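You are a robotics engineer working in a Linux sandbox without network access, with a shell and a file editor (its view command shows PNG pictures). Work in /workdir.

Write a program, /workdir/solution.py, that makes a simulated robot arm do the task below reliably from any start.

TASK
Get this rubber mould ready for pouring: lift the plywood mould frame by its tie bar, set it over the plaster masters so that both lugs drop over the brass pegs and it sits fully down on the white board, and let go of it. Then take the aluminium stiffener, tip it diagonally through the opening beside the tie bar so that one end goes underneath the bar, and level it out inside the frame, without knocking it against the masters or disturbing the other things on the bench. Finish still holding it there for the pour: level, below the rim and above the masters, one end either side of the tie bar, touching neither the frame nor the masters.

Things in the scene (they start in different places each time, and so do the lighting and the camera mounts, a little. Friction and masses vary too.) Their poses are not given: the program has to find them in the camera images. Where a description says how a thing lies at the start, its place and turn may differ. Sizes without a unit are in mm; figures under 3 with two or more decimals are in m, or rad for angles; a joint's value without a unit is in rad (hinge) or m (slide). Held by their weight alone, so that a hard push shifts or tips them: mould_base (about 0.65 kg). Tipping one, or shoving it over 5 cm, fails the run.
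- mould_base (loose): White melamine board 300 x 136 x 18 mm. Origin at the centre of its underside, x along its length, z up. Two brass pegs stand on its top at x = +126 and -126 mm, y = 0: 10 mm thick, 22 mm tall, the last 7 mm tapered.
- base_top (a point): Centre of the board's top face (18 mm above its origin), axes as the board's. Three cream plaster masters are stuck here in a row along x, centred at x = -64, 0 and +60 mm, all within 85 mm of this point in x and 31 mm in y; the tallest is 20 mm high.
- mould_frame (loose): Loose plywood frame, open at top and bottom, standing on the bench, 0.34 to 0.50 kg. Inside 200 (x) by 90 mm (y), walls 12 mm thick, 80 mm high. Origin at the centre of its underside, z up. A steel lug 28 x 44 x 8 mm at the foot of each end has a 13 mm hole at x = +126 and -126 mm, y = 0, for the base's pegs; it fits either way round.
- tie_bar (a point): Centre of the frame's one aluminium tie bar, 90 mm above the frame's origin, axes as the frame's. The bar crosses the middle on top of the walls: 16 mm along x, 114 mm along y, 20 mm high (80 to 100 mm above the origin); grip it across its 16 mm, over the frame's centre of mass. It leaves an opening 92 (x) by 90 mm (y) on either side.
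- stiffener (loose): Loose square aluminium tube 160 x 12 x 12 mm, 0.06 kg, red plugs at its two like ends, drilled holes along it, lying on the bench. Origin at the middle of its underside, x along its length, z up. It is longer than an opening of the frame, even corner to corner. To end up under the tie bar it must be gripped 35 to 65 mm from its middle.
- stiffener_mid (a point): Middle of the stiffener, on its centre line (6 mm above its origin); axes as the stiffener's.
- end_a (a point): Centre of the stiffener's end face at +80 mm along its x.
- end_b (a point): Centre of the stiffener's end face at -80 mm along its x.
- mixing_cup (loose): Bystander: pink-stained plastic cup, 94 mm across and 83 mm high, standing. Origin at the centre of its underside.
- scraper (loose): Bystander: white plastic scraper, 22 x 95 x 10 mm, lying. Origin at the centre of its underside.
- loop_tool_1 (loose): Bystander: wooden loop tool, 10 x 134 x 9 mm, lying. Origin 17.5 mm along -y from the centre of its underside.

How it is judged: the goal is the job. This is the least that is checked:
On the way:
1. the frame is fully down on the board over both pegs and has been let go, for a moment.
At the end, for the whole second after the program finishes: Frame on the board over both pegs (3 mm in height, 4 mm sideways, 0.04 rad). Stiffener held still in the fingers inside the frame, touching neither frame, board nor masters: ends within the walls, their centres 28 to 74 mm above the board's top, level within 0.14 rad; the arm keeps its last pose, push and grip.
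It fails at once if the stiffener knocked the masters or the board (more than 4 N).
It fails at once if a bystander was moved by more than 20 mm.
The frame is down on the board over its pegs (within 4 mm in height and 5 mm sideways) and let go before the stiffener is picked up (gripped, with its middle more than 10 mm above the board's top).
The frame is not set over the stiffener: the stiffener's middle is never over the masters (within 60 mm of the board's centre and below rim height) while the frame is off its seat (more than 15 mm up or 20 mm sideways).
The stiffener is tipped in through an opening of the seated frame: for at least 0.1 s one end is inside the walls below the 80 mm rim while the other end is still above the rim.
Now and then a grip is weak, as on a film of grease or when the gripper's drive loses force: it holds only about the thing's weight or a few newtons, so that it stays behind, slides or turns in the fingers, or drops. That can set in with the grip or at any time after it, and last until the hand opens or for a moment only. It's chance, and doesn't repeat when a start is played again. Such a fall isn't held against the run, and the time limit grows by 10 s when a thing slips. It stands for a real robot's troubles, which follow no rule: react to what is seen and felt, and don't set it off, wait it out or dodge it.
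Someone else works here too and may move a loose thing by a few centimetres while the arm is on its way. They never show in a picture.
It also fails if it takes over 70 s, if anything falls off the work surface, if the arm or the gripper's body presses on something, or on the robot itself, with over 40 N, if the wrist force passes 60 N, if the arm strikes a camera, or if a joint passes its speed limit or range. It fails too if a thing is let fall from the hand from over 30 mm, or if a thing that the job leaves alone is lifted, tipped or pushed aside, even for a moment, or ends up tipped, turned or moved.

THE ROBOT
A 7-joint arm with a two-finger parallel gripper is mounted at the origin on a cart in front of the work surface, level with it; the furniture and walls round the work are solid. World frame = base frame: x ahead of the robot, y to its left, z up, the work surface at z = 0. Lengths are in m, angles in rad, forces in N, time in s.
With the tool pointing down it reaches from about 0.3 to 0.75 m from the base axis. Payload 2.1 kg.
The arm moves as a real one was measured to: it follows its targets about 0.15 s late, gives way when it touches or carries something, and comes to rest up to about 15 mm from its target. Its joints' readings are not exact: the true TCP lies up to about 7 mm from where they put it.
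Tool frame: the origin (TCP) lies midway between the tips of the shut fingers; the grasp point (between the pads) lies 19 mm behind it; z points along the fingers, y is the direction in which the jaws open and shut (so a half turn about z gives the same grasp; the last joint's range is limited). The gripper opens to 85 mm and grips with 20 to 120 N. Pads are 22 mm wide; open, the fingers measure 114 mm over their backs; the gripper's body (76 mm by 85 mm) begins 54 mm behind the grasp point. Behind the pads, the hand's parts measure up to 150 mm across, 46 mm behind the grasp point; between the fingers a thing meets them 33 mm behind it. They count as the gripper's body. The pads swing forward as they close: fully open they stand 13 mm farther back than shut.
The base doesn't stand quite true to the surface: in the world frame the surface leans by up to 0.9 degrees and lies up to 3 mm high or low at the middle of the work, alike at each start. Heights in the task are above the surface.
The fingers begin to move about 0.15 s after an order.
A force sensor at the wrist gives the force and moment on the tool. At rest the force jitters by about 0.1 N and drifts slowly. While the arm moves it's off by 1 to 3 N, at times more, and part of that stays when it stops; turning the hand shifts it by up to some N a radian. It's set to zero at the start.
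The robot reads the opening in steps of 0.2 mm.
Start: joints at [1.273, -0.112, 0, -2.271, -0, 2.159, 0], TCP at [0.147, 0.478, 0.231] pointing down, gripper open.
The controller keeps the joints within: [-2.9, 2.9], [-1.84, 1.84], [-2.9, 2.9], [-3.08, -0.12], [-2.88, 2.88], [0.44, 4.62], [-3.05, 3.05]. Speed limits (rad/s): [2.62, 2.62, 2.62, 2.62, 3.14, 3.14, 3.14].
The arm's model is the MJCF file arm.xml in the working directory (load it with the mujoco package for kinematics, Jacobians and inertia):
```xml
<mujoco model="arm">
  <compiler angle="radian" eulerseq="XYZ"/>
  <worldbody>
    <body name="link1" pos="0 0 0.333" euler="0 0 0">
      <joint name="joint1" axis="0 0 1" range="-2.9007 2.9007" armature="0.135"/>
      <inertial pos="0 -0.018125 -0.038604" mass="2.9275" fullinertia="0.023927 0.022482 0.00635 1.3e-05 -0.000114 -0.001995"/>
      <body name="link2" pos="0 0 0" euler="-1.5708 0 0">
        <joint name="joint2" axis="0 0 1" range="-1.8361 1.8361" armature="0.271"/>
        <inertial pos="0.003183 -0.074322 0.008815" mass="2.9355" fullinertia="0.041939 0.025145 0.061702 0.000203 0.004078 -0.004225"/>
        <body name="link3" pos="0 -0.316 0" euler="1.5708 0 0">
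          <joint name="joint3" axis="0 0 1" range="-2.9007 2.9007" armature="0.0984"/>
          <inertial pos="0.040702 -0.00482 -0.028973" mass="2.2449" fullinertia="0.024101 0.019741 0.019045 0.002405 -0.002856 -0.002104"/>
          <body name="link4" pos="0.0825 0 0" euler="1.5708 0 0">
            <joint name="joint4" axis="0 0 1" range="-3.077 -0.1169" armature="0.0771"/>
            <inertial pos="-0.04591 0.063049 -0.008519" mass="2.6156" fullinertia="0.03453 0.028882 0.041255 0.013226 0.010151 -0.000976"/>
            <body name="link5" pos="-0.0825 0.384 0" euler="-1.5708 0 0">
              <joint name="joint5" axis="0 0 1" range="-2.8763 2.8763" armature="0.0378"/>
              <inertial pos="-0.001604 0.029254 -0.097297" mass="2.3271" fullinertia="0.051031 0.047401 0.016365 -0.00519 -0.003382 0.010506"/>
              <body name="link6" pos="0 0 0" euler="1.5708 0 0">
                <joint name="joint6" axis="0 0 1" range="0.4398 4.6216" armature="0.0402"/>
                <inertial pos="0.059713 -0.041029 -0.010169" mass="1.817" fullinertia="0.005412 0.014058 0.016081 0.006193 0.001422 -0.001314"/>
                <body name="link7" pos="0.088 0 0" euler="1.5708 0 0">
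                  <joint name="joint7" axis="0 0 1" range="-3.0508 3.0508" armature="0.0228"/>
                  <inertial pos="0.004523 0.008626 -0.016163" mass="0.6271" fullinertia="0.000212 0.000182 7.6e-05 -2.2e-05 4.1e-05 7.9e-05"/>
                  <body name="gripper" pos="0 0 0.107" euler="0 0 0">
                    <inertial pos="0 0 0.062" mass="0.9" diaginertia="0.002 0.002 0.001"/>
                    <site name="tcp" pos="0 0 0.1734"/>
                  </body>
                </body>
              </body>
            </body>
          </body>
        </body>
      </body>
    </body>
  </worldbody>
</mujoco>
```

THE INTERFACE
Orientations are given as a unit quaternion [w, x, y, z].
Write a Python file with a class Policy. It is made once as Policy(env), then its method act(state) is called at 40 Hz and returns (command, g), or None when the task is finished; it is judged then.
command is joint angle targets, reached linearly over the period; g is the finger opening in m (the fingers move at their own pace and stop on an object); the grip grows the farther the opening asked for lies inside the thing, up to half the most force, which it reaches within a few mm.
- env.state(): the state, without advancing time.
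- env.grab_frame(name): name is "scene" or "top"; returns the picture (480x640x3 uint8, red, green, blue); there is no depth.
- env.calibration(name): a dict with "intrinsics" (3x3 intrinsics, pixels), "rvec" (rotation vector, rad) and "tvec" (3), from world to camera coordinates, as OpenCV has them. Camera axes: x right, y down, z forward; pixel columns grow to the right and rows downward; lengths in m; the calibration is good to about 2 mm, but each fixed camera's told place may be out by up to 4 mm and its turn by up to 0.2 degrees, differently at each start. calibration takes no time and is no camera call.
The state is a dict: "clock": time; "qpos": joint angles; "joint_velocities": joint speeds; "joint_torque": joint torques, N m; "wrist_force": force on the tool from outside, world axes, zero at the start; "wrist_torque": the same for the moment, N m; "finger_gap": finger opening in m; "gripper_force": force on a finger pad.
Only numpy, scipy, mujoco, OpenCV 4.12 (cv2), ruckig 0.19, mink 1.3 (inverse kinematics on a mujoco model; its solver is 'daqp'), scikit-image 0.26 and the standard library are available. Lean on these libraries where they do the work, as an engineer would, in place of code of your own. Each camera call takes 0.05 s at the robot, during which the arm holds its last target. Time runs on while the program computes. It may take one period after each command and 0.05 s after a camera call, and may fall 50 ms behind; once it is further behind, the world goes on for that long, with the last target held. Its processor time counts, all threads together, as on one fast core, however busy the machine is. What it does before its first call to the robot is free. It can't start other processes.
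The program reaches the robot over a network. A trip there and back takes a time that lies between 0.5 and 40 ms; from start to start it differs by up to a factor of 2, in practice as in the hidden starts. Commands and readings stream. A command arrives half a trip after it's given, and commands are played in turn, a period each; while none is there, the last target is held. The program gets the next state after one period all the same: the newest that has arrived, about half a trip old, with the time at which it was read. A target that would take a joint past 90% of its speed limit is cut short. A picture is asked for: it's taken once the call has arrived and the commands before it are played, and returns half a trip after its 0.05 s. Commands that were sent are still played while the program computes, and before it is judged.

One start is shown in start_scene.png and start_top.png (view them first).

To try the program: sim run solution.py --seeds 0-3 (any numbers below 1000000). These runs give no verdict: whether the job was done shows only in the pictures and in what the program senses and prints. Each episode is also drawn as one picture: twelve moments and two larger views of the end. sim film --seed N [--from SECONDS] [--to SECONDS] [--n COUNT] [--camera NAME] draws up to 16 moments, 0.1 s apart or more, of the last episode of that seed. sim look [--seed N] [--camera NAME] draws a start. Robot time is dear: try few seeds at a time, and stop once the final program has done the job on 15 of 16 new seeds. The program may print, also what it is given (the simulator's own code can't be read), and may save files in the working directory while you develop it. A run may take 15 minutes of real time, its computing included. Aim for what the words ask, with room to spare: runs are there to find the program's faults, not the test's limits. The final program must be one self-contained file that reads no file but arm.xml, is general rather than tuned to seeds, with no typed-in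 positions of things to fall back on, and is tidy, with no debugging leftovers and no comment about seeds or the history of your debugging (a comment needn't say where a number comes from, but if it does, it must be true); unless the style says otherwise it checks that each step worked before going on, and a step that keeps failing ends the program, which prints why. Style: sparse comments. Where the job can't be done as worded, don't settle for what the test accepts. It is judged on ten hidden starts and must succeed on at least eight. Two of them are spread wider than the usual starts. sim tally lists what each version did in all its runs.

View /workdir/start_scene.png

View /workdir/start_top.png

```bash
cd /workdir; ls -la; sim --help; sim run --help; sim look --help; sim film --help; nproc; python --version; free -g
```

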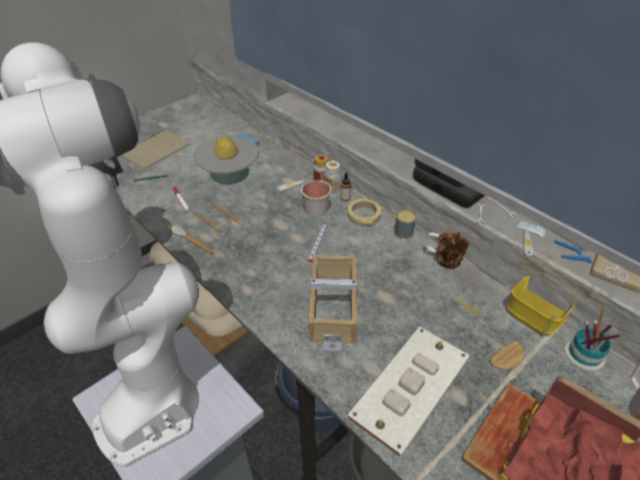

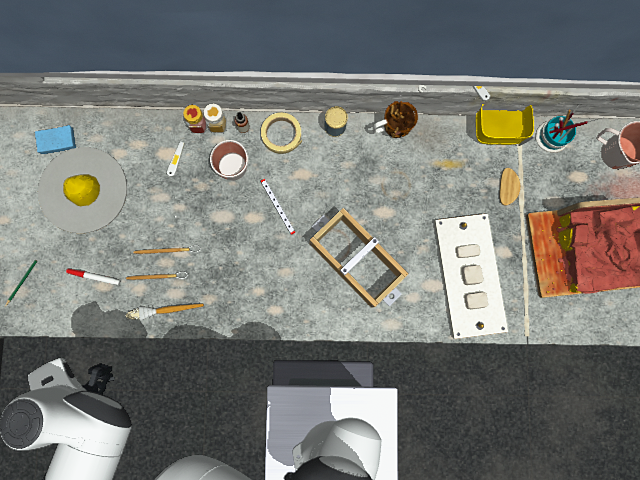

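```text
total 904
drwxr-xr-x  3 agent agent   4096 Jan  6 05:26 .
drwxr-xr-x 23 root  root    4096 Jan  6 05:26 ..
-rw-r--r--  1 agent agent   2521 Jan  1  1970 arm.xml
drwxr-xr-x  2 agent agent   4096 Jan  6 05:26 pics
-rw-r--r--  1 agent agent 372499 Jan  1  1970 start_scene.png
-rw-r--r--  1 agent agent 532967 Jan  1  1970 start_top.png
usage: sim [-h] {run,look,film,tally} ...

positional arguments:
  {run,look,film,tally}

options:
  -h, --help            show this help message and exit
usage: sim run [-h] [--seeds SEEDS] [--film] program

positional arguments:
  program

options:
  -h, --help     show this help message and exit
  --seeds SEEDS
  --film
usage: sim look [-h] [--seed SEED] [--camera CAMERA]

options:
  -h, --help       show this help message and exit
  --seed SEED
  --camera CAMERA
usage: sim film [-h] [--seed SEED] [--from START] [--to STOP] [--n N]
                [--camera CAMERA]

options:
  -h, --help       show this help message and exit
  --seed SEED
  --from START
  --to STOP
  --n N
  --camera CAMERA
4
Python 3.13.15
               total        used        free      shared  buff/cache   available
Mem:               7           0           7           0           0           7
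Swap:              0           0           0
```

```bash
cd /workdir; mkdir -p data; cat > grab.py <<'E'
import numpy as np, pickle, time, os
class Policy:
    def __init__(s, env):
        d={}
        for c in ('scene','top'):
            d[c]=[env.grab_frame(c) for _ in range(3)]
            d['cal_'+c]=env.calibration(c)
        d['st']=env.state()
        print(d['cal_top'],d['cal_scene'],d['st'])
        n=len(os.listdir('data'))
        pickle.dump(d,open(f'data/s{time.time():.3f}.pkl','wb'))
    def act(s,st): return None
E
time sim run grab.py --seeds 0-1; ls -la data pics; sim tally
```

```text
seed 0: ran (1.78 s)
  peaks (forces smoothed over 0.04 s; joint_speed as a share of its limit): {'wrist_N': 0.07, 'joint_speed': 0.0}
  printed:
    {'intrinsics': array([[582.43193442,   0.        , 311.71969652],
           [  0.        , 582.43193442, 232.66476742],
           [  0.        ,   0.        ,   1.        ]]), 'rvec': array([ 2.13123708, -2.12303601,  0.18753381]), 'tvec': array([0.08409147, 0.55242734, 1.36141925])} {'intrinsics': array([[497.29131171,   0.        , 314.61977099],
           [  0.        , 497.29131171, 245.16749466],
           [  0.        ,   0.        ,   1.        ]]), 'rvec': array([ 2.17587344, -0.87875042,  0.36143403]), 'tvec': array([-0.33576804,  0.33535544,  1.1120184 ])} {'clock': 0.4667, 'qpos': array([ 1.27299170e+00, -1.07967132e-01, -1.82220146e-05, -2.27012990e+00,
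            2.11796669e-06,  2.15924151e+00,  8.00682141e-06]), 'joint_velocities': array([-0.00052108, -0.00098692, -0.00103216,  0.00164782,  0.00091135,
           -0.00143789,  0.0022853 ]), 'joint_torque': array([  0.28767025, -27.70210639,   0.24263327,  23.23178897,
             0.63128954,   2.52935877,  -0.06645066]), 'wrist_force': array([-0.10444982, -0.00358913,  0.12874121]), 'wrist_torque': array([ 0.00190624,  0.00630047, -0.00248292]), 'gripper_force': 0.0, 'finger_gap': 0.085332}
seed 1: ran (1.82 s)
  peaks (forces smoothed over 0.04 s; joint_speed as a share of its limit): {'wrist_N': 0.07, 'joint_speed': 0.0}
  printed:
    {'intrinsics': array([[582.43193442,   0.        , 311.71969652],
           [  0.        , 582.43193442, 232.66476742],
           [  0.        ,   0.        ,   1.        ]]), 'rvec': array([ 2.12113138, -2.16229744,  0.16767823]), 'tvec': array([0.07654873, 0.52020746, 1.37130966])} {'intrinsics': array([[497.29131171,   0.        , 314.61977099],
           [  0.        , 497.29131171, 245.16749466],
           [  0.        ,   0.        ,   1.        ]]), 'rvec': array([ 2.18053438, -0.85783175,  0.3831435 ]), 'tvec': array([-0.35063838,  0.35483858,  1.09309942])} {'clock': 0.5083, 'qpos': array([ 1.27298006e+00, -1.08000115e-01,  4.49424494e-07, -2.27014353e+00,
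           -1.08168827e-05,  2.15924726e+00, -5.02706107e-06]), 'joint_velocities': array([-0.00049849,  0.00177479, -0.00168283, -0.00102882,  0.00025303,
            0.00027054, -0.00234558]), 'joint_torque': array([  0.35457271, -27.76650706,   0.198715  ,  23.20363106,
             0.62757582,   2.4286906 ,  -0.08020343]), 'wrist_force': array([0.071578  , 0.18633502, 0.18771544]), 'wrist_torque': array([-0.00225024,  0.01032714,  0.00196961]), 'gripper_force': 0.0, 'finger_gap': 0.085332}
2 run
data:
total 10816
drwxr-xr-x 2 agent agent    4096 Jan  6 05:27 .
drwxr-xr-x 4 agent agent    4096 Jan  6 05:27 ..
-rw-r--r-- 1 agent agent 5531064 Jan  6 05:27 s1799213260.600.pkl
-rw-r--r-- 1 agent agent 5531064 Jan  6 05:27 s1799213260.721.pkl

pics:
total 8
drwxr-xr-x 2 agent agent 4096 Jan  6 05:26 .
drwxr-xr-x 4 agent agent 4096 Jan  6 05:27 ..
version 1, grab.py: 2 runs, on seeds 0-1; peak wrist force 0 N, highest fall 0 mm, largest shift of a thing to be left alone 0 mm
The program as it stands hasn't run.

real	0m9.341s
user	0m0.027s
sys	0m0.012s
```

```bash
cd /workdir; mv data/s1799213260.600.pkl data/a.pkl; mv data/s1799213260.721.pkl data/b.pkl; cat > grab.py <<'E'
import numpy as np, pickle, time, os
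class Policy:
    def __init__(s, env):
        d={}
        for c in ('scene','top'):
            d[c]=[env.grab_frame(c) for _ in range(2)]
            d['cal_'+c]=env.calibration(c)
        f='data/k%d.pkl'%int(abs(d['cal_top']['tvec'][0])*1e8)
        print(f)
        pickle.dump(d,open(f,'wb'))
    def act(s,st): return None
E
sim run grab.py --seeds 2-11 > o.txt; python - <<'E'
import re,os,pickle
t=open('o.txt').read()
for s,f in re.findall(r'seed (\d+).*?(data/k\d+.pkl)',t,re.S): os.rename(f,f'data/s{s}.pkl')
for f in 'ab':
    d=pickle.load(open(f'data/{f}.pkl','rb'))
    os.rename(f'data/{f}.pkl','data/s%d.pkl'%(0 if d['cal_top']['tvec'][0]>0.08 else 1))
import cv2,numpy as np
for c in('top','scene'):
    ims=[pickle.load(open(f'data/s{i}.pkl','rb'))[c][0][:,:,::-1] for i in range(12)]
    if c=='top': ims=[i[60:380] for i in ims]
    cv2.imwrite(f'm_{c}.png',np.vstack([np.hstack(ims[i:i+3]) for i in range(0,12,3)]))
E
ls data pics
```

View /workdir/m_top.png

View /workdir/m_scene.png

```text
data:
s0.pkl
s1.pkl
s10.pkl
s11.pkl
s2.pkl
s3.pkl
s4.pkl
s5.pkl
s6.pkl
s7.pkl
s8.pkl
s9.pkl

pics:
```

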